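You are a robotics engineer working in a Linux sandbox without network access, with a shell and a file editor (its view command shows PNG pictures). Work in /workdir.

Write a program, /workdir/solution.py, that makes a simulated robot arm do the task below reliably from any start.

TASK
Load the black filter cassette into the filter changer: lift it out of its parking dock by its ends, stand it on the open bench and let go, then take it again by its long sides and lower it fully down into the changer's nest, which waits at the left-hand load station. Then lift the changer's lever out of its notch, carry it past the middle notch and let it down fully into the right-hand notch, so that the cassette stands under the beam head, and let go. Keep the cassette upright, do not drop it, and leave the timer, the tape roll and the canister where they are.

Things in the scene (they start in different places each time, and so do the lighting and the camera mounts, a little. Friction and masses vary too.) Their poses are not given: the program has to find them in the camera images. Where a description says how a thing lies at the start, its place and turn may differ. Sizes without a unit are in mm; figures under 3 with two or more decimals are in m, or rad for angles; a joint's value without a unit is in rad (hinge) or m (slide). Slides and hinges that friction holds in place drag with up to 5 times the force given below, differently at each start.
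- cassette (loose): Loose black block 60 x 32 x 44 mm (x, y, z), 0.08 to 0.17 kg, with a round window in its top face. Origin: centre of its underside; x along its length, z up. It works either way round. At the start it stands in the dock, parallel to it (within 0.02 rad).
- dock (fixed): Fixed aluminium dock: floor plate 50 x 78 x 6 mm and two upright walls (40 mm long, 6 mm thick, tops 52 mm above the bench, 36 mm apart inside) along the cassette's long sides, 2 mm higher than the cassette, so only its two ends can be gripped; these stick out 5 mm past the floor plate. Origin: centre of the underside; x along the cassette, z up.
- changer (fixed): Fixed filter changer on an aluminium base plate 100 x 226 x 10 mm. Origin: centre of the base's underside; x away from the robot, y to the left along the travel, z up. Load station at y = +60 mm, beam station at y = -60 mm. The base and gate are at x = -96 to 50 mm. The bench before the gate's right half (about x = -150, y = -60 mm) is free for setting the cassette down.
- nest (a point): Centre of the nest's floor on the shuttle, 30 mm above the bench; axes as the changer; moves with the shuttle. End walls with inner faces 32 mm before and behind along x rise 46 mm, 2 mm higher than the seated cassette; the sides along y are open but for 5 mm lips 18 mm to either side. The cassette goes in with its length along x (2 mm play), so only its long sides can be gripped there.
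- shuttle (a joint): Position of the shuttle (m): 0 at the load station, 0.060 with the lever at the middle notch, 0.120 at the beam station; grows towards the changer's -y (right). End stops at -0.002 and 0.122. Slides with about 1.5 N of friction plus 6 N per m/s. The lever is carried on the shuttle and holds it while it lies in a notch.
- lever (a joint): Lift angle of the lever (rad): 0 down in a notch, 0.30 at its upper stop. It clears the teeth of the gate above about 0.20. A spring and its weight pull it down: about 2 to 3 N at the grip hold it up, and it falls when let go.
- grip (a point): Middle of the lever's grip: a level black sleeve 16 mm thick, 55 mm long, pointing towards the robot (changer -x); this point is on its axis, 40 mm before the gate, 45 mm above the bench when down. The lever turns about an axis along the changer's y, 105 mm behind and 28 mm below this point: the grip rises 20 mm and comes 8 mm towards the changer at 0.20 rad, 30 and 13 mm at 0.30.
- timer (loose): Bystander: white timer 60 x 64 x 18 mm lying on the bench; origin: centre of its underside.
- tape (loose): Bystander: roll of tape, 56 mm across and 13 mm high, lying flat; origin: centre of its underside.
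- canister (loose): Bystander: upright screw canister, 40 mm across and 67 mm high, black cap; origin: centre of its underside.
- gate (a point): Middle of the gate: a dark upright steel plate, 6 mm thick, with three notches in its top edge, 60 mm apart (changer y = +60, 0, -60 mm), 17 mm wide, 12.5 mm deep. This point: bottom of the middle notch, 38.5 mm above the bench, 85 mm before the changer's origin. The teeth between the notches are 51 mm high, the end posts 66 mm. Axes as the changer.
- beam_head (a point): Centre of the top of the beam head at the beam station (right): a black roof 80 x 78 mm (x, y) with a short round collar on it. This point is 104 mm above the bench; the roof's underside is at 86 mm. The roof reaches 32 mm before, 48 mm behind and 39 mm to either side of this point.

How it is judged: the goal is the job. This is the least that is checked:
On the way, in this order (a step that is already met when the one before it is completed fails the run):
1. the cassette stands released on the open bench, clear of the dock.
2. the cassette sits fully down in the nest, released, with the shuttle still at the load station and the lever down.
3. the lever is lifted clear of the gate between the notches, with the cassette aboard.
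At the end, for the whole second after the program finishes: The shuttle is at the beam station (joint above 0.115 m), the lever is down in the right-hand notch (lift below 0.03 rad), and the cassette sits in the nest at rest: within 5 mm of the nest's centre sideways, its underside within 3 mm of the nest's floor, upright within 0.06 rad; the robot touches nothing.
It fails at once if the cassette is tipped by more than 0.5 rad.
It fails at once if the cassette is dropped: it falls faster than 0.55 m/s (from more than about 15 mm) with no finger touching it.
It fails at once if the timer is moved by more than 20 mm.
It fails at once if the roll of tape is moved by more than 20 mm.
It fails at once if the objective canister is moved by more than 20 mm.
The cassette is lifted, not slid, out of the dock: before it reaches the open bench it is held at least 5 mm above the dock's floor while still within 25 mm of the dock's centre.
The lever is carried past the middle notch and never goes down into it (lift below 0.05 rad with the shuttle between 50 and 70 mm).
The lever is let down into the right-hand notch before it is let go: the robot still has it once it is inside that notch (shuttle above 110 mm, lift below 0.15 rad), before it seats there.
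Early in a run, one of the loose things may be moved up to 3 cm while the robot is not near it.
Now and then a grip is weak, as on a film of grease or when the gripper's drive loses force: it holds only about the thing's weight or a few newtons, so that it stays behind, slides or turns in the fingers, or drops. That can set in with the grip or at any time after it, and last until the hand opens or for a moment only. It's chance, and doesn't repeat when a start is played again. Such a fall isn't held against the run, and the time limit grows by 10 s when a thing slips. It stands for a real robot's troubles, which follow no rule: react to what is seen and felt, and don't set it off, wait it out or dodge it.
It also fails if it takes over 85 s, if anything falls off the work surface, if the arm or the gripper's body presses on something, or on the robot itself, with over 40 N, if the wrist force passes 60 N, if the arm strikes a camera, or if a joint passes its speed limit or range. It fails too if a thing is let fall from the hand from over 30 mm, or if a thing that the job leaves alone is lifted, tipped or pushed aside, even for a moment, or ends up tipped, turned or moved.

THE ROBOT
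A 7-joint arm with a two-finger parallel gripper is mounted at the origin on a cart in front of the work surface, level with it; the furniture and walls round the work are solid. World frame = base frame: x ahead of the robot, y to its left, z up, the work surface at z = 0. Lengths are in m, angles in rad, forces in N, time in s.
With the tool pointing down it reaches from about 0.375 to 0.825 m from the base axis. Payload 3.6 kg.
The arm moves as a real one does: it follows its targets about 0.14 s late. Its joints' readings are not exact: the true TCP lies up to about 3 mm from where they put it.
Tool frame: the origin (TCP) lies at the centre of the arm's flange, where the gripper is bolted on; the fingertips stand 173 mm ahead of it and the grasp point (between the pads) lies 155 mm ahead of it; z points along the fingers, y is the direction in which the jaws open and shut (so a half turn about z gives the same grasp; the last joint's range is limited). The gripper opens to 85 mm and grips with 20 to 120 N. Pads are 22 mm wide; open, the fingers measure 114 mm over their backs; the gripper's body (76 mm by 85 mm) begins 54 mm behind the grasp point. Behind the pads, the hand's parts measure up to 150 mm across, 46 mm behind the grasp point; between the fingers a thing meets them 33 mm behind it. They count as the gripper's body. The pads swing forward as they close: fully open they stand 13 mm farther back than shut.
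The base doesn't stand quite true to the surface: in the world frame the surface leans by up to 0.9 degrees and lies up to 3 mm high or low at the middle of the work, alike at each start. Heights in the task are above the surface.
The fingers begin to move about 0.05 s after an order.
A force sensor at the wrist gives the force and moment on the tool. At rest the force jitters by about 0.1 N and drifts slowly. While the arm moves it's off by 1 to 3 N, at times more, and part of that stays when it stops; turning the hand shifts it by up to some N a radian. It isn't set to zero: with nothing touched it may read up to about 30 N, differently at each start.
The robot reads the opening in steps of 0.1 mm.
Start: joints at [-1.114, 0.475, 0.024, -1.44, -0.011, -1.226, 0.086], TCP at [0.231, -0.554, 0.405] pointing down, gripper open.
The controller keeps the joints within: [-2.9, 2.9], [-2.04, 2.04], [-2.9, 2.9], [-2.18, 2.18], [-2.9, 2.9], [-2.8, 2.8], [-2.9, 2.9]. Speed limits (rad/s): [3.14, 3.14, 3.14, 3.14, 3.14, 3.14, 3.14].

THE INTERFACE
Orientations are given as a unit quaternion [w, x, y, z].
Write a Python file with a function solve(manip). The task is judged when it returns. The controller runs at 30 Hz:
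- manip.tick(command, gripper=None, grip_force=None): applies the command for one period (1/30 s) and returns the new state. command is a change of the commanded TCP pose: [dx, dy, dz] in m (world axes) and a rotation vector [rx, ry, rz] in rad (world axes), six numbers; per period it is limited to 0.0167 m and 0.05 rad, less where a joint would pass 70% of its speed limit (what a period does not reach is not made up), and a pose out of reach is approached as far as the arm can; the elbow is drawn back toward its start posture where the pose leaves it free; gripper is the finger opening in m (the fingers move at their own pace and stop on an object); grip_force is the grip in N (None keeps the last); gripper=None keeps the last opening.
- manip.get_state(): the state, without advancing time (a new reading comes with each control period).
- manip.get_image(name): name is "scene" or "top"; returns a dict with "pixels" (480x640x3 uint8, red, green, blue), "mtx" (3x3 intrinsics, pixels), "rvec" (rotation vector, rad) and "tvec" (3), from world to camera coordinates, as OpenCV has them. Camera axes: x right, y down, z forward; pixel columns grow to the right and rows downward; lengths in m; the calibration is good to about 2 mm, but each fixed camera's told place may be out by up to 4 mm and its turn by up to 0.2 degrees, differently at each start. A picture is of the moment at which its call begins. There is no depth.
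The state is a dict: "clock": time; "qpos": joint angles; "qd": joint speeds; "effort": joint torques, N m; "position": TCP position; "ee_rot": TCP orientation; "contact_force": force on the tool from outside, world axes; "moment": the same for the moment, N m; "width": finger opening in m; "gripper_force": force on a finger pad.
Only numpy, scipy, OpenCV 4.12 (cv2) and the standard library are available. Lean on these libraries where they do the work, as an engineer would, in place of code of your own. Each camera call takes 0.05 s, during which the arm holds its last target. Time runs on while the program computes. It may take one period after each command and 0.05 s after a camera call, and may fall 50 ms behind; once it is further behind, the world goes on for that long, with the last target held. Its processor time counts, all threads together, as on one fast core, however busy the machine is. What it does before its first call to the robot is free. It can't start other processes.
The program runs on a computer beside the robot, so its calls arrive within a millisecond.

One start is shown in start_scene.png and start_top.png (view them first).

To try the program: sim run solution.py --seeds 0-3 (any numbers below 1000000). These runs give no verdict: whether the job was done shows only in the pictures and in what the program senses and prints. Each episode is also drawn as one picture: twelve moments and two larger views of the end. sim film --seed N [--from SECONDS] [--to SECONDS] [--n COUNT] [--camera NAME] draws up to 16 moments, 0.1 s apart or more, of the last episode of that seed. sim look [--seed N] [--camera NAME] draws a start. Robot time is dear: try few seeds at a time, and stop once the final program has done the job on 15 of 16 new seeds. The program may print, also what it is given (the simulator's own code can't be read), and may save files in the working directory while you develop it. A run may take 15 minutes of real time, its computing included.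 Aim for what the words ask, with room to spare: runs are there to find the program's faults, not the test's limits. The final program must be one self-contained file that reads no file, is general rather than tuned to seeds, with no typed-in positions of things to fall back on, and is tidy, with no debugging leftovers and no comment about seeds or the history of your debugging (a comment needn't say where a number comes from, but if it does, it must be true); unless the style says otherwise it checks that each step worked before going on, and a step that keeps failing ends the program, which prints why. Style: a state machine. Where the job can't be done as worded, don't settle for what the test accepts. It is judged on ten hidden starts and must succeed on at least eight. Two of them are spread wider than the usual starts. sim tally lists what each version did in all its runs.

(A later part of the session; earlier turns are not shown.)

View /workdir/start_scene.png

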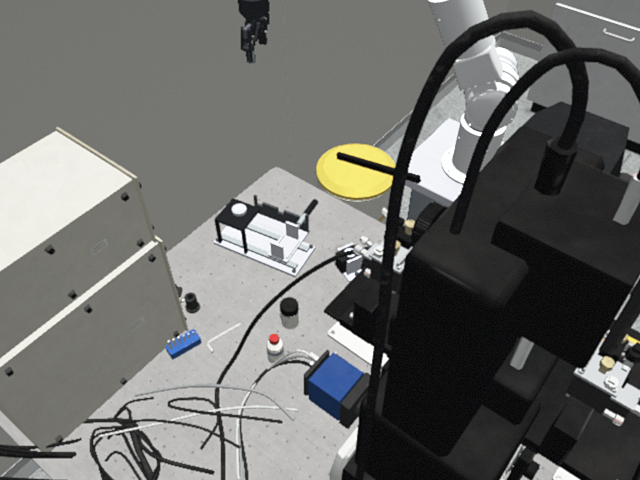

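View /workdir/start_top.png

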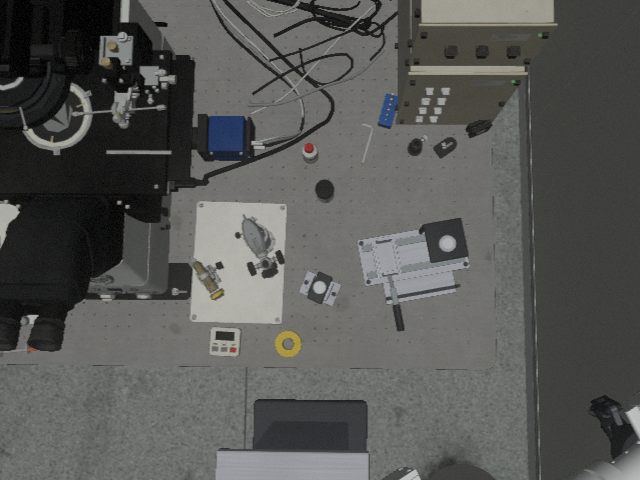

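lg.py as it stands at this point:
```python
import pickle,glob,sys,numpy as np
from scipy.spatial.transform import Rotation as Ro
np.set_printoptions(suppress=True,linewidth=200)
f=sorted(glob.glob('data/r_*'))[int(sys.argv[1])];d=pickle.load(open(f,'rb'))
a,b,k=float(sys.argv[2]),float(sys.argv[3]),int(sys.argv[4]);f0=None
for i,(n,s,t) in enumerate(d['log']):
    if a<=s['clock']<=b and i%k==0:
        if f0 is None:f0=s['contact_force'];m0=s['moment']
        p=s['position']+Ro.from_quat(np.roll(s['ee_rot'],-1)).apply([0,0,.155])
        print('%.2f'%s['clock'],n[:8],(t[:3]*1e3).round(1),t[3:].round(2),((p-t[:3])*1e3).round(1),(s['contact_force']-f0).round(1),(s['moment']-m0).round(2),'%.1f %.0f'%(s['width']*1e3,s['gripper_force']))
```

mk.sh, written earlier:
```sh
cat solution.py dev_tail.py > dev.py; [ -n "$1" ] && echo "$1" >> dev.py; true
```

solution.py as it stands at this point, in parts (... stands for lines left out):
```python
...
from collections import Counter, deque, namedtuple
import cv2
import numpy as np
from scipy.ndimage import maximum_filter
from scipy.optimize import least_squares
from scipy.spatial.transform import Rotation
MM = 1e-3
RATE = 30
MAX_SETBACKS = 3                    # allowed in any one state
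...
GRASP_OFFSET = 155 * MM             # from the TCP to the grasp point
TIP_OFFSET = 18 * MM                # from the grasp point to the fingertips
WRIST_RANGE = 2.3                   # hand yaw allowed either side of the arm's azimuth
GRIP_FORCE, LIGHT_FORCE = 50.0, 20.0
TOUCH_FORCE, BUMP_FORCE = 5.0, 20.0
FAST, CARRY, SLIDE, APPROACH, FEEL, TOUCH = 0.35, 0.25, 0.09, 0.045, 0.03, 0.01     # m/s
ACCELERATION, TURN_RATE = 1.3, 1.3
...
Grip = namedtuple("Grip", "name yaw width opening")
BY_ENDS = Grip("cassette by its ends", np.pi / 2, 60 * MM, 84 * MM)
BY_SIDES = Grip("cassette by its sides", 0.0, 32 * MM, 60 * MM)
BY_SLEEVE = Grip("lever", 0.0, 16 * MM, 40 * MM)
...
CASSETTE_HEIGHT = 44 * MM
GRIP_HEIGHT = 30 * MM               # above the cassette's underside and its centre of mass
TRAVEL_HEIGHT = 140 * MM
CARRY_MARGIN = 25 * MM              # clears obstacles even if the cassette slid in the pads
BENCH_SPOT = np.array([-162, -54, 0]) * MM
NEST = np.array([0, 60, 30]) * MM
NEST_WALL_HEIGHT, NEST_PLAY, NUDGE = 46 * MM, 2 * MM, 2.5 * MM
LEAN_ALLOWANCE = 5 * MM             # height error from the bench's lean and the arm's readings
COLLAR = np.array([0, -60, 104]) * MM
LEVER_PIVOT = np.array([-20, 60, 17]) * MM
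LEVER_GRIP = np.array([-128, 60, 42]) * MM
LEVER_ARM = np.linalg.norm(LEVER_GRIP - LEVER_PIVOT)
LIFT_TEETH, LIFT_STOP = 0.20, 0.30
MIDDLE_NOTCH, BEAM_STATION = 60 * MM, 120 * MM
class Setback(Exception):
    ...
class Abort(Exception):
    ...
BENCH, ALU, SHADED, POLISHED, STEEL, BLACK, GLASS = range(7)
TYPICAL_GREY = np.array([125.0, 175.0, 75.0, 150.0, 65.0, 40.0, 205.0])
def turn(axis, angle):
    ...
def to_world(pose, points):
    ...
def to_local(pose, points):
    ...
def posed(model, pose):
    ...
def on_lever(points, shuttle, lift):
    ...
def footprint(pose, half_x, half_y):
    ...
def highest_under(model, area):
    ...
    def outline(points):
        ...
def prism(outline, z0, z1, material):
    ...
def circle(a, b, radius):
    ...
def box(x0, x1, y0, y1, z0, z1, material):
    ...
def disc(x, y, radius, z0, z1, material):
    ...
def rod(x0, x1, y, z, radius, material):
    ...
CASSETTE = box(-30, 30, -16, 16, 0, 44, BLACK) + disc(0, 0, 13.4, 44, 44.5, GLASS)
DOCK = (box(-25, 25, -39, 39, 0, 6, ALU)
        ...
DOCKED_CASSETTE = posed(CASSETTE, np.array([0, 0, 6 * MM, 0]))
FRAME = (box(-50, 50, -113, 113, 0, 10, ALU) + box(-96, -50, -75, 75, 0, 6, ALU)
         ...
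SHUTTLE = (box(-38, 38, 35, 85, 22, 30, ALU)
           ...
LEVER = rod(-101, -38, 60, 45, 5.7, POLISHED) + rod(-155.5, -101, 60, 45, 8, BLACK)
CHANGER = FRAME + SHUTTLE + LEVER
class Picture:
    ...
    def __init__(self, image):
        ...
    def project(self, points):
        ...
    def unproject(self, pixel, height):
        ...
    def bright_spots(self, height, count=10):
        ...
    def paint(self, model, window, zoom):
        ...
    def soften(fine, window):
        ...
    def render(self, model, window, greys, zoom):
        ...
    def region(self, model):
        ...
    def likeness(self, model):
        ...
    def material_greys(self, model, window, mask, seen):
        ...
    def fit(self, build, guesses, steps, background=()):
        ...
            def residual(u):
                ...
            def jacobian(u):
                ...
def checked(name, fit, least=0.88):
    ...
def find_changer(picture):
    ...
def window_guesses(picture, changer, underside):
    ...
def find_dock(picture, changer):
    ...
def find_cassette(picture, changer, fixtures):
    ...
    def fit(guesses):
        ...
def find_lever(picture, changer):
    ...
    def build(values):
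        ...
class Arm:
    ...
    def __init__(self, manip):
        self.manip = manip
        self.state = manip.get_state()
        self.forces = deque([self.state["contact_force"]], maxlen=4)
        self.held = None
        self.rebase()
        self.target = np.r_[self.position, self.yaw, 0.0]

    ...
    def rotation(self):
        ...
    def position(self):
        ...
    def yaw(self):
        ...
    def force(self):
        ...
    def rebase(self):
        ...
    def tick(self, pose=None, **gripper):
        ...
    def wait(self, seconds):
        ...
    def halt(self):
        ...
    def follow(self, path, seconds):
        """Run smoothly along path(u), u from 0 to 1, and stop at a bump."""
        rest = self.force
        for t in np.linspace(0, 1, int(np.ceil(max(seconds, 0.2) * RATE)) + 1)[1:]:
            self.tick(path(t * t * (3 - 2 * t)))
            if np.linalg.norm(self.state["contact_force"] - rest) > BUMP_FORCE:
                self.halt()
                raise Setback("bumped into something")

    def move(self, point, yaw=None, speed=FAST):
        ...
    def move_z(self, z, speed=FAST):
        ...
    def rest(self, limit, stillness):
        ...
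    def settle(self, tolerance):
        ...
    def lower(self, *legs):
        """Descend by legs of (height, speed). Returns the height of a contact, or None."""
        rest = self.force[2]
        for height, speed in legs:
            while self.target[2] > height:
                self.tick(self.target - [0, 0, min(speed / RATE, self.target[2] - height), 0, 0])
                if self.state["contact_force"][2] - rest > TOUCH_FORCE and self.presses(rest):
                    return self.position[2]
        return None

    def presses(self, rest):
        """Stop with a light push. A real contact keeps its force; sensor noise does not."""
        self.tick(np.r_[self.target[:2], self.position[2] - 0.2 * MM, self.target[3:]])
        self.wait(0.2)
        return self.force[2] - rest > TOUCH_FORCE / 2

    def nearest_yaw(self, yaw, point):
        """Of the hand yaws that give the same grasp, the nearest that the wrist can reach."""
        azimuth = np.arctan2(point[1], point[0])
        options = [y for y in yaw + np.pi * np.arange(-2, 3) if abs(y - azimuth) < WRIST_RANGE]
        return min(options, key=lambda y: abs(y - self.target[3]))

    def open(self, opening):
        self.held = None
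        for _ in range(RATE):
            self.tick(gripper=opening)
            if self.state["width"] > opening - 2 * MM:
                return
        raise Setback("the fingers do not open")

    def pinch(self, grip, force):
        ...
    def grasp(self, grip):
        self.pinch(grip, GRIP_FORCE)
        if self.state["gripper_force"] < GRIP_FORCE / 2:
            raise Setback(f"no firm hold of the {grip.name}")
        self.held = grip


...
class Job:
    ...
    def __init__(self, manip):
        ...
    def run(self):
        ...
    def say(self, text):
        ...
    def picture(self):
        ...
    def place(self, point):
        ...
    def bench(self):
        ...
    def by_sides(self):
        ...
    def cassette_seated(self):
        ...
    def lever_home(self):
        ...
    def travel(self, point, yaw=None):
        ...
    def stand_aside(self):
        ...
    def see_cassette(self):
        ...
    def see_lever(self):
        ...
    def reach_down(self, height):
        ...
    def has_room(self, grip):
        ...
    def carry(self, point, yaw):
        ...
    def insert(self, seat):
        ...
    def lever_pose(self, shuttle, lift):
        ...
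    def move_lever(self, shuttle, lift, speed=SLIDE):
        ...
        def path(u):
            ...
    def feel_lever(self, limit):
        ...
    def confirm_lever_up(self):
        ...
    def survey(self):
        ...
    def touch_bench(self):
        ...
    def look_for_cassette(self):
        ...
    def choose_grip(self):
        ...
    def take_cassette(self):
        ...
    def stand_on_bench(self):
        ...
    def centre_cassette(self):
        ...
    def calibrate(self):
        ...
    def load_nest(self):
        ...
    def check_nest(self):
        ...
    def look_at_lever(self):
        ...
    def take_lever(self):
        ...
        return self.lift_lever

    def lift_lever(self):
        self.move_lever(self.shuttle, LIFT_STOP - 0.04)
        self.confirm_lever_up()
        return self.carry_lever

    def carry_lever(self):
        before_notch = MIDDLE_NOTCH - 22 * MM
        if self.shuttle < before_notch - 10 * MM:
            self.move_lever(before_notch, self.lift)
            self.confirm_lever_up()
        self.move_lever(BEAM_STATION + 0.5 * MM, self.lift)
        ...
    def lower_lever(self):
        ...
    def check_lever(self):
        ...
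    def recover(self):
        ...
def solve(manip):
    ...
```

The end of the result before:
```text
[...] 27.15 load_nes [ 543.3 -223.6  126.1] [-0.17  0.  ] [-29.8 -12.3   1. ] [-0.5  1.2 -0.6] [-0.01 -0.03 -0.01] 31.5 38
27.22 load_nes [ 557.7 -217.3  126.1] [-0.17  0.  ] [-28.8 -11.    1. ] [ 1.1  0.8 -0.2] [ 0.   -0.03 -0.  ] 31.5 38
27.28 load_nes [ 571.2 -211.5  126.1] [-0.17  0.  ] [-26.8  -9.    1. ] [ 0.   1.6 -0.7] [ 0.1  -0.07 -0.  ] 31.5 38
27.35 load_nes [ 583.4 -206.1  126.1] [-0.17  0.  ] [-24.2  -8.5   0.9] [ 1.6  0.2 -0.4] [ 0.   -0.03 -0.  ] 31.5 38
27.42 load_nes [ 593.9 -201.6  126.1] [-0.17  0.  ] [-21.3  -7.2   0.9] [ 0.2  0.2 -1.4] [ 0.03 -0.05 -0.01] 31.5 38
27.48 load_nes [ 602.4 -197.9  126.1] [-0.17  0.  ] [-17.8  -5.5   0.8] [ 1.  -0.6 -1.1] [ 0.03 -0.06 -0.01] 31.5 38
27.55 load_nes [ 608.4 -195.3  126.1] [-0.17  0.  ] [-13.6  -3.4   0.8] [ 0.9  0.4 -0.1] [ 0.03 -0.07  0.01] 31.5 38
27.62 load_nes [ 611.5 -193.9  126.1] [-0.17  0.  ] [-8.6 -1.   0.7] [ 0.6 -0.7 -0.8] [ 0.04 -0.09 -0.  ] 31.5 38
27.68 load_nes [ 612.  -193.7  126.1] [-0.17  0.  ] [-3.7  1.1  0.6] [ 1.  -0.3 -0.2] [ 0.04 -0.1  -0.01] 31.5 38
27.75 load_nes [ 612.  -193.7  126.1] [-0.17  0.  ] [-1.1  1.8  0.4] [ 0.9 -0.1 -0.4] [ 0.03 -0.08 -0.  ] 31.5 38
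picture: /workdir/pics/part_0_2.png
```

```bash
cd /workdir; cat > ed.py <<'E'
class Ed:
    def __init__(s,f): s.f=f; s.s=open(f).read()
    def rep(s,a,b):
        assert a in s.s,a
        s.s=s.s.replace(a,b)
    def between(s,a,b,new):
        i=s.s.index(a);j=s.s.index(b,i);s.s=s.s[:i]+new+s.s[j:]
    def save(s): open(s.f,'w').write(s.s)
E
python3 - <<'E'
from ed import Ed
e=Ed('solution.py')
e.rep('''        """Run smoothly along path(u), u from 0 to 1, and stop at a bump."""
        rest = self.force
''','''        """Run smoothly along path(u), u from 0 to 1. Stop at a bump, but not at a load easing."""
        harmless = np.array([self.force, self.unloaded])
''')
e.rep('''np.linalg.norm(self.state["contact_force"] - rest) > BUMP_FORCE''','''np.linalg.norm(self.state["contact_force"] - harmless, axis=1).min() > BUMP_FORCE''')
e.rep('''        self.held = None
        self.rebase()''','''        self.unloaded = self.force      # the wrist's reading at the start of the last descent
        self.held = None
        self.rebase()''')
e.between("        rest = self.force[2]\n","    def nearest_yaw",'''        self.unloaded = self.force
        for height, speed in legs:
            while self.target[2] > height:
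                self.tick(self.target - [0, 0, min(speed / RATE, self.target[2] - height), 0, 0])
                if self.state["contact_force"][2] - self.unloaded[2] > TOUCH_FORCE and self.presses():
                    return self.position[2]
        return None

    def presses(self):
        """Stop with a light push. A real contact keeps its force; sensor noise does not."""
        self.tick(np.r_[self.target[:2], self.position[2] - 0.2 * MM, self.target[3:]])
        self.wait(0.2)
        return self.force[2] - self.unloaded[2] > TOUCH_FORCE / 2

''')
e.rep("< GRIP_FORCE / 2:","< GRIP_FORCE / 3:")
e.save()
E
cat > f1.txt <<'E'
_cal=Job.calibrate
def calibrate(self):
    r=_cal(self); self.offset[:2]+=[0,0]; return r
_ln=Job.load_nest
def load_nest(self):
    self.offset[:2]+=[.003,.003]; r=_ln(self); self.offset[:2]-=[.003,.003]; return r
Job.load_nest=load_nest
FAULT=('carry_lever',0.3,9,.003)
_tc=Job.take_cassette
first=[1]
def take_cassette(self):
    if first: first.pop(); self.cassette[:3]=to_world(self.cassette,[.018,0,0])
    return _tc(self)
Job.take_cassette=take_cassette
E
sh mk.sh "$(cat f1.txt)"; sim run dev.py --seeds 6
sh mk.sh "FAULT=('stand_on_bench',1.0,.3,.004)"; sim run dev.py --seeds 7
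sh mk.sh "FAULT=('load_nest',0.25,.1,.002)"; sim run dev.py --seeds 8
```

```text
seed 6: ran (65.31 s, 0.96 s of it while the program computed)
  peaks (forces smoothed over 0.04 s; joint_speed as a share of its limit): {'wrist_N': 33.84, 'joint_speed': 0.54}
  printed:
      0.0 s  survey
      0.0 s  touch_bench
            lower: start err [-3.9 -2.1  0.4] end err [-0.2  0.1  0.2] contact 12.9 legs [-7.5] dF [-0.1  0.3  5.3] dM [ 0.03 -0.02 -0.01]
      5.5 s  look_for_cassette
            cassette in changer frame [-151.2  172.1    6. ] 0.001
      7.2 s  choose_grip
      7.2 s  take_cassette
            lower: start err [0.4 0.4 0.2] end err [-0.5  0.1 -0.3] contact 51.4 legs [30.9] dF [-2.5  2.8 30.2] dM [ 0.56  1.59 -0.11]
     10.9 s  take_cassette failed: a finger landed on something
     10.9 s  recover
     10.9 s  look_for_cassette
            cassette in changer frame [-151.6  172.2    6. ] -0.001
     13.2 s  choose_grip
     13.2 s  take_cassette
     17.3 s  stand_on_bench
            lower: start err [0.6 0.5 0.5] end err [-0.   0.1  0.2] contact 23.2 legs [30.2, 16.2] dF [-0.2  0.5  8.3] dM [ 0.16 -0.15  0.01]
     22.1 s  centre_cassette
     27.2 s  calibrate
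            cassette in changer frame [-159.1  -53.7    0. ] -0.017
     28.9 s  choose_grip
     28.9 s  take_cassette
     32.4 s  load_nest
            lower: start err [-0.   1.2  0.3] end err [-0.4 -0.7  4. ] contact None legs [108.0] dF [-0.1 -0.3 -0.3] dM [ 0.01  0.01 -0.  ]
            lower: start err [-0.2 -0.2  0.1] end err [0.2 0.2 4.1] contact None legs [99.0, 66.0] dF [ 4.1 -0.3  0.5] dM [-0.05 -0.65  0.06]
            lower: start err [0.2 0.2 0.3] end err [0.3 0.2 0.2] contact 57.5 legs [50.0] dF [-2.5  1.6  9.5] dM [0.47 0.48 0.03]
     39.6 s  check_nest
            cassette in changer frame [-2.3 58.  30. ] -0.005
     41.8 s  look_at_lever
            lever [0.0001 0.    ]
     42.3 s  take_lever
     46.0 s  lift_lever
            feel True 0.31 dF [-5.5  3.2 -3.7] w 0.014715
     47.8 s  carry_lever
       FAULT 48.0583
            feel False 0.372 dF [ 2.5 -0.5 -3.3] w 0.017685
     49.6 s  carry_lever failed: the lever slipped in the fingers
     49.6 s  recover
            feel True 0.379 dF [ 3.3 -4.7  2.8] w 0.017685
     50.3 s  look_at_lever
            lever [0.0302 0.179 ]
     52.0 s  take_lever
     55.9 s  lift_lever
            feel True 0.297 dF [-6.   1.  -3.5] w 0.014715
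     57.3 s  carry_lever
            feel True 0.29 dF [-0.3 -0.2 -6.7] w 0.014715
     59.8 s  lower_lever
            feel True -0.027 dF [-1.5  0.8  6. ] w 0.014715
     62.2 s  check_lever
            lever [0.1207 0.008 ]
     63.9 s  done
    changer [ 0.6315 -0.273  -0.0055 -0.0315] dock [ 0.4858 -0.0959 -0.0055 -0.0384] offset [ 2.9  0.1 -0.3] bench -5.1
seed 6 drawn, picture: /workdir/pics/film_23_6.png
1 run
seed 7: ran (18.1 s, 1.22 s of it while the program computed)
  peaks (forces smoothed over 0.04 s; joint_speed as a share of its limit): {'wrist_N': 13.77, 'joint_speed': 0.22}
  printed:
      0.0 s  survey
      0.0 s  touch_bench
            lower: start err [-4.  -2.1  0.4] end err [-0.2  0.1  0.3] contact 12.3 legs [-6.0] dF [0.  0.4 6. ] dM [ 0.04 -0.04 -0.  ]
      5.5 s  look_for_cassette
            cassette in changer frame [-112.1  205.5    6. ] -0.12
      7.2 s  choose_grip
      7.2 s  take_cassette
     11.5 s  stand_on_bench
       FAULT 12.5167
     12.9 s  stand_on_bench failed: lost hold of the cassette by its ends
     12.9 s  recover
     13.2 s  look_for_cassette
     14.8 s  look_for_cassette failed: no clear sight of the upright cassette (likeness 0.65)
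     14.8 s  recover
     15.1 s  look_for_cassette
     15.4 s  look_for_cassette failed: no clear sight of the upright cassette (likeness 0.69)
     15.4 s  recover
     15.6 s  look_for_cassette
     16.0 s  look_for_cassette failed: no clear sight of the upright cassette (likeness 0.69)
     16.0 s  recover
     16.2 s  look_for_cassette
     16.5 s  look_for_cassette failed: no clear sight of the upright cassette (likeness 0.57)
    stopped look_for_cassette keeps failing: no clear sight of the upright cassette (likeness 0.57)
    changer [ 0.5746 -0.2829 -0.004  -0.101 ] dock [ 0.4836 -0.067  -0.004  -0.2119] offset [0.  0.  1.7] bench -5.7
seed 7 drawn, picture: /workdir/pics/film_24_7.png
1 run
seed 8: ran (58.47 s, 0.97 s of it while the program computed)
  peaks (forces smoothed over 0.04 s; joint_speed as a share of its limit): {'wrist_N': 22.37, 'joint_speed': 0.34}
  printed:
      0.0 s  survey
      0.0 s  touch_bench
            lower: start err [-3.9 -2.1  0.4] end err [-0.1  0.1  0.3] contact 12.3 legs [-5.8] dF [0.3 0.1 3.7] dM [ 0.02 -0.04  0.  ]
      5.6 s  look_for_cassette
            cassette in changer frame [-128.6  135.2    6. ] -0.774
      7.4 s  choose_grip
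      7.4 s  take_cassette
     11.3 s  stand_on_bench
            lower: start err [-0.1 -0.1  0.2] end err [ 0.1 -0.2  0. ] contact 23.1 legs [29.2, 15.2] dF [-0.7  1.9 24.1] dM [ 0.69 -0.5   0.03]
     17.4 s  centre_cassette
     22.5 s  calibrate
            cassette in changer frame [-161.   -55.5    0. ] -0.007
     24.2 s  choose_grip
     24.2 s  take_cassette
     27.6 s  load_nest
       FAULT 27.8667
     28.1 s  load_nest failed: lost hold of the cassette by its sides
     28.1 s  recover
     28.4 s  look_for_cassette
            cassette in changer frame [-171.   -58.8    0. ] 0.029
     29.6 s  choose_grip
     29.6 s  take_cassette
     33.0 s  load_nest
            lower: start err [-0.3  0.2  0.6] end err [-0.1 -0.   3.9] contact None legs [107.5] dF [ 0.  -0.5  0.3] dM [ 0.01  0.   -0.01]
            lower: start err [-0.1  0.1  0.1] end err [-0.1 -0.   4. ] contact None legs [98.5, 65.5] dF [0.1 0.2 0.2] dM [ 0.    0.   -0.01]
            lower: start err [-0.1 -0.1  0.2] end err [-0.3  0.   1. ] contact None legs [49.5] dF [-0.   0.2  4.2] dM [ 0.07  0.02 -0.  ]
     40.4 s  check_nest
            cassette in changer frame [ 0.1 60.4 30. ] -0.001
     42.7 s  look_at_lever
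            lever [-0.0007  0.0043]
     43.1 s  take_lever
     46.9 s  lift_lever
            feel True 0.306 dF [-2.2  2.6 -5.8] w 0.014715
     48.7 s  carry_lever
            feel True 0.305 dF [-3.  -2.2 -5.7] w 0.014715
            feel True 0.303 dF [-1.  -1.8 -5.6] w 0.014715
     52.9 s  lower_lever
            feel True -0.015 dF [-0.   1.1  6.7] w 0.014715
     55.3 s  check_lever
            lever [0.1218 0.0169]
     57.1 s  done
    changer [ 0.5994 -0.2884 -0.0038  0.1499] dock [ 0.4525 -0.1744 -0.0038 -0.6198] offset [ 1.2 -1.5  1.9] bench -5.7
seed 8 drawn, picture: /workdir/pics/film_25_8.png
1 run
```

```bash
cd /workdir; python3 lg.py -1 13.5 17.5 4| cut -c1-150; echo; python3 lg.py -1 32.5 40.4 6 | cut -c1-150; echo; python3 lg.py -2 12.3 13.3 1;  python3 - <<'E'
import pickle,glob,cv2,numpy as np
d=pickle.load(open(sorted(glob.glob('data/r_*'))[-2],'rb'))
a=cv2.resize(d['imgs'][-1][1]['pixels'][190:370,260:500,::-1],None,fx=4,fy=4,interpolation=cv2.INTER_CUBIC)
b=cv2.resize(d['scene']['pixels'][150:330,180:420,::-1],None,fx=4,fy=4,interpolation=cv2.INTER_CUBIC)
cv2.imwrite('a.png',np.hstack([a,b]))
E
```

View /workdir/a.png

```text
13.51 stand_on [ 449.  -294.4  102.2] [-0.54  0.  ] [ 1.7 15.3  2.1] [0. 0. 0.] [0. 0. 0.] 59.3 56
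13.64 stand_on [ 448.7 -307.7  102.2] [-0.7  0. ] [ 1.7 14.9  2.1] [-0.8  1.3  0.4] [ 0.   -0.03  0.01] 59.3 56
13.78 stand_on [ 448.4 -320.3  102.2] [-0.86  0.  ] [ 1.8 14.2  2.1] [-2.   1.8  0.6] [ 0.02 -0.05  0.01] 59.3 56
13.91 stand_on [ 448.1 -332.   102.2] [-1.  0.] [ 1.8 13.3  2.1] [-2.2  2.   0.5] [ 0.02 -0.07  0.03] 59.3 56
14.04 stand_on [ 447.8 -342.3  102.2] [-1.13  0.  ] [ 1.8 12.   2.1] [-3.8  1.9 -0.3] [ 0.02 -0.1   0.04] 59.3 56
14.18 stand_on [ 447.6 -351.1  102.2] [-1.24  0.  ] [ 1.8 10.5  2.1] [-3.7  1.6  0.3] [ 0.02 -0.13  0.05] 59.3 56
14.31 stand_on [ 447.5 -358.2  102.2] [-1.32  0.  ] [1.8 8.8 2.1] [-3.3  1.8  0.1] [ 0.01 -0.14  0.05] 59.3 56
14.44 stand_on [ 447.3 -363.1  102.2] [-1.38  0.  ] [1.7 6.7 2.1] [-3.5  1.8 -0.2] [ 0.01 -0.17  0.06] 59.3 56
14.57 stand_on [ 447.3 -365.7  102.2] [-1.42  0.  ] [1.  3.6 2.5] [-4.6  2.6  0. ] [ 0.   -0.17  0.06] 59.3 56
14.71 stand_on [ 447.3 -366.    99.8] [-1.42  0.  ] [0.6 1.4 4.1] [-4.4  1.9 -0. ] [-0.   -0.16  0.07] 59.3 56
14.84 stand_on [ 447.3 -366.    85.3] [-1.42  0.  ] [ 1.8  0.4 15.2] [-4.7  2.2  0.4] [ 0.01 -0.19  0.07] 59.3 56
14.97 stand_on [ 447.3 -366.    66.6] [-1.42  0.  ] [ 1.9 -0.6 19. ] [-4.5  2.3  0.7] [ 0.02 -0.17  0.07] 59.3 56
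15.11 stand_on [ 447.3 -366.    54.8] [-1.42  0.  ] [ 0.7 -0.1 12.6] [-4.   2.7 -1.1] [ 0.01 -0.17  0.07] 59.3 56
15.24 stand_on [ 447.3 -366.    54.2] [-1.42  0.  ] [-0.   0.1  2.5] [-4.4  2.1 -0.7] [ 0.02 -0.17  0.06] 59.3 56
15.38 stand_on [ 447.3 -366.    53.2] [-1.42  0.  ] [-0.2 -0.1  0.6] [-4.4  2.4 -0.2] [ 0.   -0.17  0.07] 59.3 56
15.51 stand_on [ 447.3 -366.    49.2] [-1.42  0.  ] [-0.4  0.2  1.9] [-4.4  2.5  0.6] [ 0.   -0.18  0.07] 59.3 56
15.64 stand_on [ 447.3 -366.    45.2] [-1.42  0.  ] [-0.2  0.1  3.1] [-4.2  2.3  0.5] [ 0.01 -0.18  0.06] 59.3 56
15.78 stand_on [ 447.3 -366.    41.2] [-1.42  0.  ] [ 0.1 -0.   4.3] [-3.8  1.8 -0.4] [ 0.01 -0.18  0.06] 59.3 56
15.91 stand_on [ 447.3 -366.    37.2] [-1.42  0.  ] [ 0.5 -0.2  5.5] [-3.7  1.9  0.3] [ 0.01 -0.18  0.06] 59.3 56
16.04 stand_on [ 447.3 -366.    33.2] [-1.42  0.  ] [ 0.4 -0.1  5. ] [-4.6  1.6  0.3] [ 0.01 -0.18  0.06] 59.3 56
16.18 stand_on [ 447.3 -366.    29.2] [-1.42  0.  ] [ 0.2 -0.   4.5] [-4.2  2.   0. ] [ 0.   -0.18  0.07] 59.3 56
16.31 stand_on [ 447.3 -366.    27.8] [-1.42  0.  ] [-0.   0.1  2. ] [-4.5  2.2 -0.2] [ 0.01 -0.18  0.07] 59.3 56
16.44 stand_on [ 447.3 -366.    26.5] [-1.42  0.  ] [-0.   0.1  1.5] [-4.3  2.   0.3] [ 0.01 -0.18  0.07] 59.3 56
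16.57 stand_on [ 447.3 -366.    25.2] [-1.42  0.  ] [-0.   0.1  1.3] [-4.3  2.   0.2] [ 0.01 -0.18  0.07] 59.3 56
16.71 stand_on [ 447.3 -366.    23.8] [-1.42  0.  ] [-0.   0.1  1.3] [-4.1  2.5  0.3] [ 0.01 -0.17  0.07] 59.3 56
16.84 stand_on [ 447.3 -366.    22.5] [-1.42  0.  ] [-0.   0.1  1.3] [-4.3  2.1  0. ] [ 0.01 -0.18  0.06] 59.3 56
16.98 stand_on [ 447.3 -366.    23. ] [-1.42  0.  ] [-0.  -0.   0.1] [-4.2  2.8 13.1] [ 0.34 -0.52  0.08] 59.3 58
17.11 stand_on [ 447.3 -366.    23. ] [-1.42  0.  ] [ 0.1 -0.2  0. ] [-5.   4.6 24. ] [ 0.83 -0.57  0.12] 59.3 59
17.24 stand_on [ 447.3 -366.    23. ] [-1.42  0.  ] [ 0.1 -0.3 -0.3] [-4.3  1.8  4.2] [ 0.   -0.18  0.06] 60.6 0
17.38 stand_on [ 447.3 -366.    23. ] [-1.42  0.  ] [-1.5  1.2 -2.3] [-4.2  2.3  0.7] [ 0.02 -0.17  0.06] 77.5 0

32.50 take_cas [ 437.9 -370.6   24.3] [0.18 0.  ] [-0.2  0.2  1.9] [0. 0. 0.] [0. 0. 0.] 59.9 0
32.70 take_cas [ 437.9 -370.6   24.3] [0.18 0.  ] [-0.1  0.1  0.1] [ 0.3 -0.2  0.2] [ 0.01 -0.01 -0.01] 54.1 0
32.90 take_cas [ 437.9 -370.6   24.3] [0.18 0.  ] [-0.2 -0.   0.2] [ 0.3 -0.4  4.1] [0.12 0.04 0.  ] 31.3 50
33.10 load_nes [ 437.9 -370.6   26.8] [0.18 0.  ] [-0.2  0.  -2.3] [ 0.5 -0.   4.6] [ 0.07 -0.04  0.  ] 31.3 51
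33.30 load_nes [ 437.9 -370.6   57. ] [0.18 0.  ] [ -4.    3.  -25.6] [ 0.2  1.  -1.9] [ 0.02  0.   -0.  ] 31.3 50
33.50 load_nes [ 437.9 -370.6  101.7] [0.18 0.  ] [ -1.4   1.3 -32.5] [ 0.1 -0.3 -1.2] [ 0.   -0.01  0.  ] 31.3 50
33.70 load_nes [ 437.9 -370.6  136.1] [0.18 0.  ] [ -0.7   1.3 -24.3] [ 0.2 -0.3  0.4] [ 0.01 -0.01 -0.01] 31.3 50
33.90 load_nes [ 440.6 -368.1  141.5] [0.18 0.  ] [-3.2 -1.8 -5. ] [ 0.6 -0.   0.4] [-0.01  0.01  0.  ] 31.3 50
34.10 load_nes [ 459.4 -350.4  141.5] [0.17 0.  ] [-17.5 -16.5  -0.8] [-0.6 -2.  -0.8] [-0.09  0.03 -0.01] 31.3 50
34.30 load_nes [ 490.  -321.4  141.5] [0.17 0.  ] [-21.1 -19.    2.5] [ 0.8 -0.1 -0.3] [-0. -0. -0.] 31.3 50
34.50 load_nes [ 525.5 -287.9  141.5] [0.16 0.  ] [-22.4 -19.3   2.9] [ 0.7 -0.1  0.7] [-0.    0.01 -0.01] 31.3 50
34.70 load_nes [ 558.5 -256.6  141.5] [0.16 0.  ] [-20.6 -17.1   3. ] [-0.6  0.6  0.2] [ 0.02 -0.02  0.  ] 31.3 50
34.90 load_nes [ 582.1 -234.4  141.5] [0.15 0.  ] [-12.9 -10.7   2.9] [ 0.1  0.4 -1.1] [ 0.03 -0.06  0.  ] 31.3 50
35.10 load_nes [ 589.2 -227.6  141.5] [0.15 0.  ] [-2.9 -1.3  1.6] [ 0.9  0.1 -0.9] [ 0.05 -0.04 -0.  ] 31.3 50
35.30 load_nes [ 589.2 -227.6  140.5] [0.15 0.  ] [-0.3  0.2  1.5] [ 0.3 -0.1 -0.3] [ 0.01 -0.   -0.01] 31.3 50
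35.50 load_nes [ 589.2 -227.6  134.5] [0.15 0.  ] [ 0.6 -0.1  4.9] [ 0.6 -0.1 -0.4] [ 0.01 -0.01 -0.  ] 31.3 50
35.70 load_nes [ 589.2 -227.6  128.5] [0.15 0.  ] [ 1.  -0.1  4.8] [ 0.2  0.1 -0.9] [0.01 0.   0.  ] 31.3 50
35.90 load_nes [ 589.2 -227.6  122.5] [0.15 0.  ] [0.4 0.2 4.2] [ 0.9 -0.1 -0.5] [ 0.02 -0.   -0.01] 31.3 50
36.10 load_nes [ 589.2 -227.6  116.5] [0.15 0.  ] [0.2 0.3 4. ] [ 0.1 -0.3 -0.3] [ 0.01 -0.01 -0.01] 31.5 36
36.30 load_nes [ 589.2 -227.6  110.5] [0.15 0.  ] [0.  0.1 3.9] [ 0.3 -0.6 -0.2] [ 0.01 -0.01 -0.01] 31.6 30
36.50 load_nes [ 589.2 -227.6  107.5] [0.15 0.  ] [-0.2  0.1  1.2] [ 0.1 -0.1 -1.1] [ 0.01 -0.01  0.  ] 31.6 30
36.70 load_nes [ 589.2 -227.6  107. ] [0.15 0.  ] [-0.1  0.1  0.6] [ 0.3 -0.3 -0.6] [ 0.02 -0.01  0.  ] 31.6 30
36.90 load_nes [ 589.2 -227.6  104. ] [0.15 0.  ] [-0.1  0.1  2. ] [ 0.1 -0.2 -0.4] [ 0.02 -0.   -0.  ] 31.6 30
37.10 load_nes [ 589.2 -227.6  101. ] [0.15 0.  ] [-0.1  0.   2. ] [ 0.2 -0.3 -0.2] [ 0.01 -0.01  0.  ] 31.6 30
37.30 load_nes [ 589.2 -227.6   97.5] [0.15 0.  ] [-0.1  0.   2.5] [ 0.2 -0.3 -0.6] [ 0.01 -0.01 -0.01] 31.6 30
37.50 load_nes [ 589.2 -227.6   91.5] [0.15 0.  ] [-0.1  0.   3.9] [-0.  -0.1 -0.3] [ 0.02 -0.   -0.  ] 31.6 30
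37.70 load_nes [ 589.2 -227.6   85.5] [0.15 0.  ] [-0.1  0.   3.9] [ 0.4  0.2 -0.7] [ 0.01 -0.01 -0.01] 31.6 30
37.90 load_nes [ 589.2 -227.6   79.5] [0.15 0.  ] [-0.1 -0.   4. ] [ 0.4 -0.4 -0.5] [ 0.01 -0.01  0.  ] 31.6 30
38.10 load_nes [ 589.2 -227.6   73.5] [0.15 0.  ] [-0.1 -0.   4. ] [ 0.6  0.  -0.3] [ 0.01 -0.01 -0.  ] 31.6 30
38.30 load_nes [ 589.2 -227.6   67.5] [0.15 0.  ] [-0.1 -0.   4. ] [-0.  -0.1 -0.1] [ 0.02 -0.01  0.  ] 31.6 30
38.50 load_nes [ 589.2 -227.6   65.5] [0.15 0.  ] [-0.3 -0.   0.7] [ 0.6 -0.  -0.8] [ 0.02 -0.   -0.  ] 31.6 30
38.70 load_nes [ 589.2 -227.6   64.9] [0.15 0.  ] [-0.1 -0.1  0.8] [ 0.3 -0.3 -0.5] [ 0.01 -0.01  0.  ] 31.6 30
38.90 load_nes [ 589.2 -227.6   62.9] [0.15 0.  ] [-0.1 -0.   1.4] [ 0.1 -0.4 -0.5] [ 0.01 -0.01 -0.  ] 31.6 30
39.10 load_nes [ 589.2 -227.6   60.9] [0.15 0.  ] [-0.1  0.   1.3] [ 0.3 -0.2 -0.2] [ 0.02 -0.   -0.  ] 31.6 30
39.30 load_nes [ 589.2 -227.6   58.9] [0.15 0.  ] [-0.1  0.1  1.3] [ 0.3 -0.3 -0.4] [ 0.01 -0.   -0.  ] 31.6 30
39.50 load_nes [ 589.2 -227.6   56.9] [0.15 0.  ] [-0.1  0.1  1.3] [ 0.4 -0.3 -0.6] [ 0.01 -0.01 -0.  ] 31.6 30
39.70 load_nes [ 589.2 -227.6   54.9] [0.15 0.  ] [-0.2  0.   1.9] [0.  0.2 3.7] [ 0.12 -0.   -0.  ] 31.6 30
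39.90 load_nes [ 589.2 -227.6   52.9] [0.15 0.  ] [-0.2  0.   1.6] [0.2 0.4 3.1] [ 0.12  0.   -0.  ] 31.6 30
40.10 load_nes [ 589.2 -227.6   50.9] [0.15 0.  ] [-0.2  0.   1.4] [ 0.4 -0.1  3.3] [0.11 0.01 0.  ] 31.7 30
40.30 load_nes [ 589.2 -227.6   49.5] [0.15 0.  ] [-0.2  0.   0.7] [ 0.6 -0.2  3.2] [ 0.07 -0.    0.  ] 31.7 30

12.32 stand_on [479.5 -81.7 102.1] [1.36 0.  ] [ 2.9 11.6 -1.3] [0. 0. 0.] [0. 0. 0.] 59.3 57
12.35 stand_on [478.2 -85.8 102.1] [1.36 0.  ] [ 3.8 13.7 -1. ] [-0.1 -0.4  0.2] [-0.01 -0.   -0.01] 59.3 57
12.38 stand_on [476.8 -90.4 102.1] [1.36 0.  ] [ 4.7 15.6 -0.7] [-0.5  0.1  0.2] [-0.01 -0.01  0.  ] 59.3 57
12.42 stand_on [475.3 -95.5 102.1] [1.36 0.  ] [ 5.6 17.3 -0.3] [ 0.3 -0.3  0.1] [-0.02 -0.01 -0.01] 59.3 57
12.45 stand_on [ 473.7 -100.9  102.1] [1.37 0.  ] [ 6.5 18.9  0. ] [-0.5 -0.7  0.9] [-0.03 -0.01 -0.01] 59.3 57
12.48 stand_on [ 472.  -106.6  102.1] [1.37 0.  ] [ 7.4 20.3  0.3] [-0.8 -0.4  0.1] [-0.04 -0.01 -0.  ] 59.3 57
12.52 stand_on [ 470.2 -112.7  102.1] [1.37 0.  ] [ 8.3 21.8  0.6] [-0.3 -0.8 -0. ] [-0.03 -0.02 -0.  ] 59.3 57
12.55 stand_on [ 468.2 -119.1  102.1] [1.37 0.  ] [ 8.9 23.1  0.8] [-0.3 -0.6 -0.2] [-0.03 -0.03 -0.  ] 59.3 57
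12.58 stand_on [ 466.3 -125.8  102.1] [1.38 0.  ] [ 9.2 24.4  0.8] [-0.3 -1.3  0.2] [-0.03  0.01 -0.  ] 60.8 0
12.62 stand_on [ 464.2 -132.7  102.1] [1.38 0.  ] [ 9.6 25.5  0.9] [ 0.5 -0.6  0.7] [-0.04 -0.01 -0.  ] 63.0 0
12.65 stand_on [ 462.  -139.8  102.1] [1.38 0.  ] [10.  26.5  1. ] [-0.3  0.5  1.2] [-0.04 -0.01 -0.  ] 63.2 0
12.68 stand_on [ 459.8 -147.2  102.1] [1.39 0.  ] [10.4 27.5  1. ] [0.3 0.2 1.4] [-0.04  0.   -0.01] 63.3 0
12.72 stand_on [ 457.6 -154.7  102.1] [1.39 0.  ] [10.7 28.3  1. ] [-0.6 -0.1  1.4] [-0.04 -0.    0.  ] 63.3 0
12.75 stand_on [ 455.3 -162.3  102.1] [1.39 0.  ] [10.9 29.   1.1] [ 0.2 -0.8  1.4] [-0.05 -0.01 -0.01] 63.3 0
12.78 stand_on [ 453.  -170.   102.1] [1.4 0. ] [11.  29.7  1.1] [-0.5 -0.2  1.8] [-0.05 -0.01  0.  ] 63.3 0
12.82 stand_on [ 450.7 -177.9  102.1] [1.4 0. ] [11.  30.3  1.1] [ 0.4 -0.4  1.9] [-0.06 -0.01 -0.  ] 63.3 0
12.85 stand_on [ 448.3 -185.7  102.1] [1.41 0.  ] [10.8 30.7  1.2] [-0.8 -0.   0.9] [-0.06 -0.01 -0.  ] 63.3 0
12.88 stand_on [ 445.9 -193.7  102.1] [1.41 0.  ] [10.5 31.1  1.2] [-1.5 -0.3  2.3] [-0.05 -0.02 -0.01] 61.8 0
12.92 stand_on [ 443.6 -201.6  102.1] [1.41 0.  ] [10.  31.5  1.3] [-1.4  0.1  1.6] [-0.06  0.02 -0.  ] 57.4 0
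12.95 stand_on [ 441.2 -209.4  102.1] [1.42 0.  ] [ 9.7 31.7  1.7] [-1.2 -0.2  1.8] [-0.06  0.02 -0.  ] 52.7 0
12.98 recover [ 441.2 -209.4  102.1] [1.42 0.  ] [ 7.3 23.9  2.1] [-0.5 -0.2  2.2] [-0.06  0.01  0.01] 47.7 0
13.02 recover [ 441.2 -209.4  102.1] [1.42 0.  ] [ 5.1 16.1  2.3] [ 0.9 -0.6  1.7] [-0.07  0.    0.01] 46.6 0
13.05 recover [ 441.2 -209.4  102.1] [1.42 0.  ] [2.9 8.5 2.4] [-0.4 -1.2  1.2] [-0.07  0.    0.  ] 51.0 0
13.08 recover [ 441.2 -209.4  102.1] [1.42 0.  ] [0.1 1.2 2.7] [ 0.3 -3.3  1.9] [-0.2  -0.03 -0.  ] 55.9 0
13.12 recover [ 441.2 -209.4  102.1] [1.42 0.  ] [-2.9 -3.1  3. ] [-2.1 -4.2  2.8] [-0.3  0.1  0. ] 60.8 0
13.15 recover [ 441.2 -209.4  102.1] [1.42 0.  ] [-3.  -2.5  2.5] [-1.2  2.3  1.2] [ 0.16  0.04 -0.05] 65.5 0
13.18 recover [ 441.2 -209.4  102.1] [1.42 0.  ] [-2.  -1.2  2. ] [-1.2 -1.7  1.5] [-0.14  0.06  0.  ] 68.3 0
13.22 look_for [ 441.2 -209.4  102.7] [1.42 0.  ] [-0.7 -0.1  1.1] [-0.1 -1.3  0.6] [-0.08 -0.    0.  ] 68.6 0
13.25 look_for [ 441.2 -209.4  104.5] [1.42 0.  ] [ 0.6  0.9 -0.8] [-0.2 -0.7  1.2] [-0.08  0.   -0.  ] 68.6 0
13.28 look_for [ 441.2 -209.4  107.1] [1.42 0.  ] [ 1.6  2.2 -3.5] [ 0.5 -1.   1.3] [-0.07 -0.01  0.01] 68.6 0
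```

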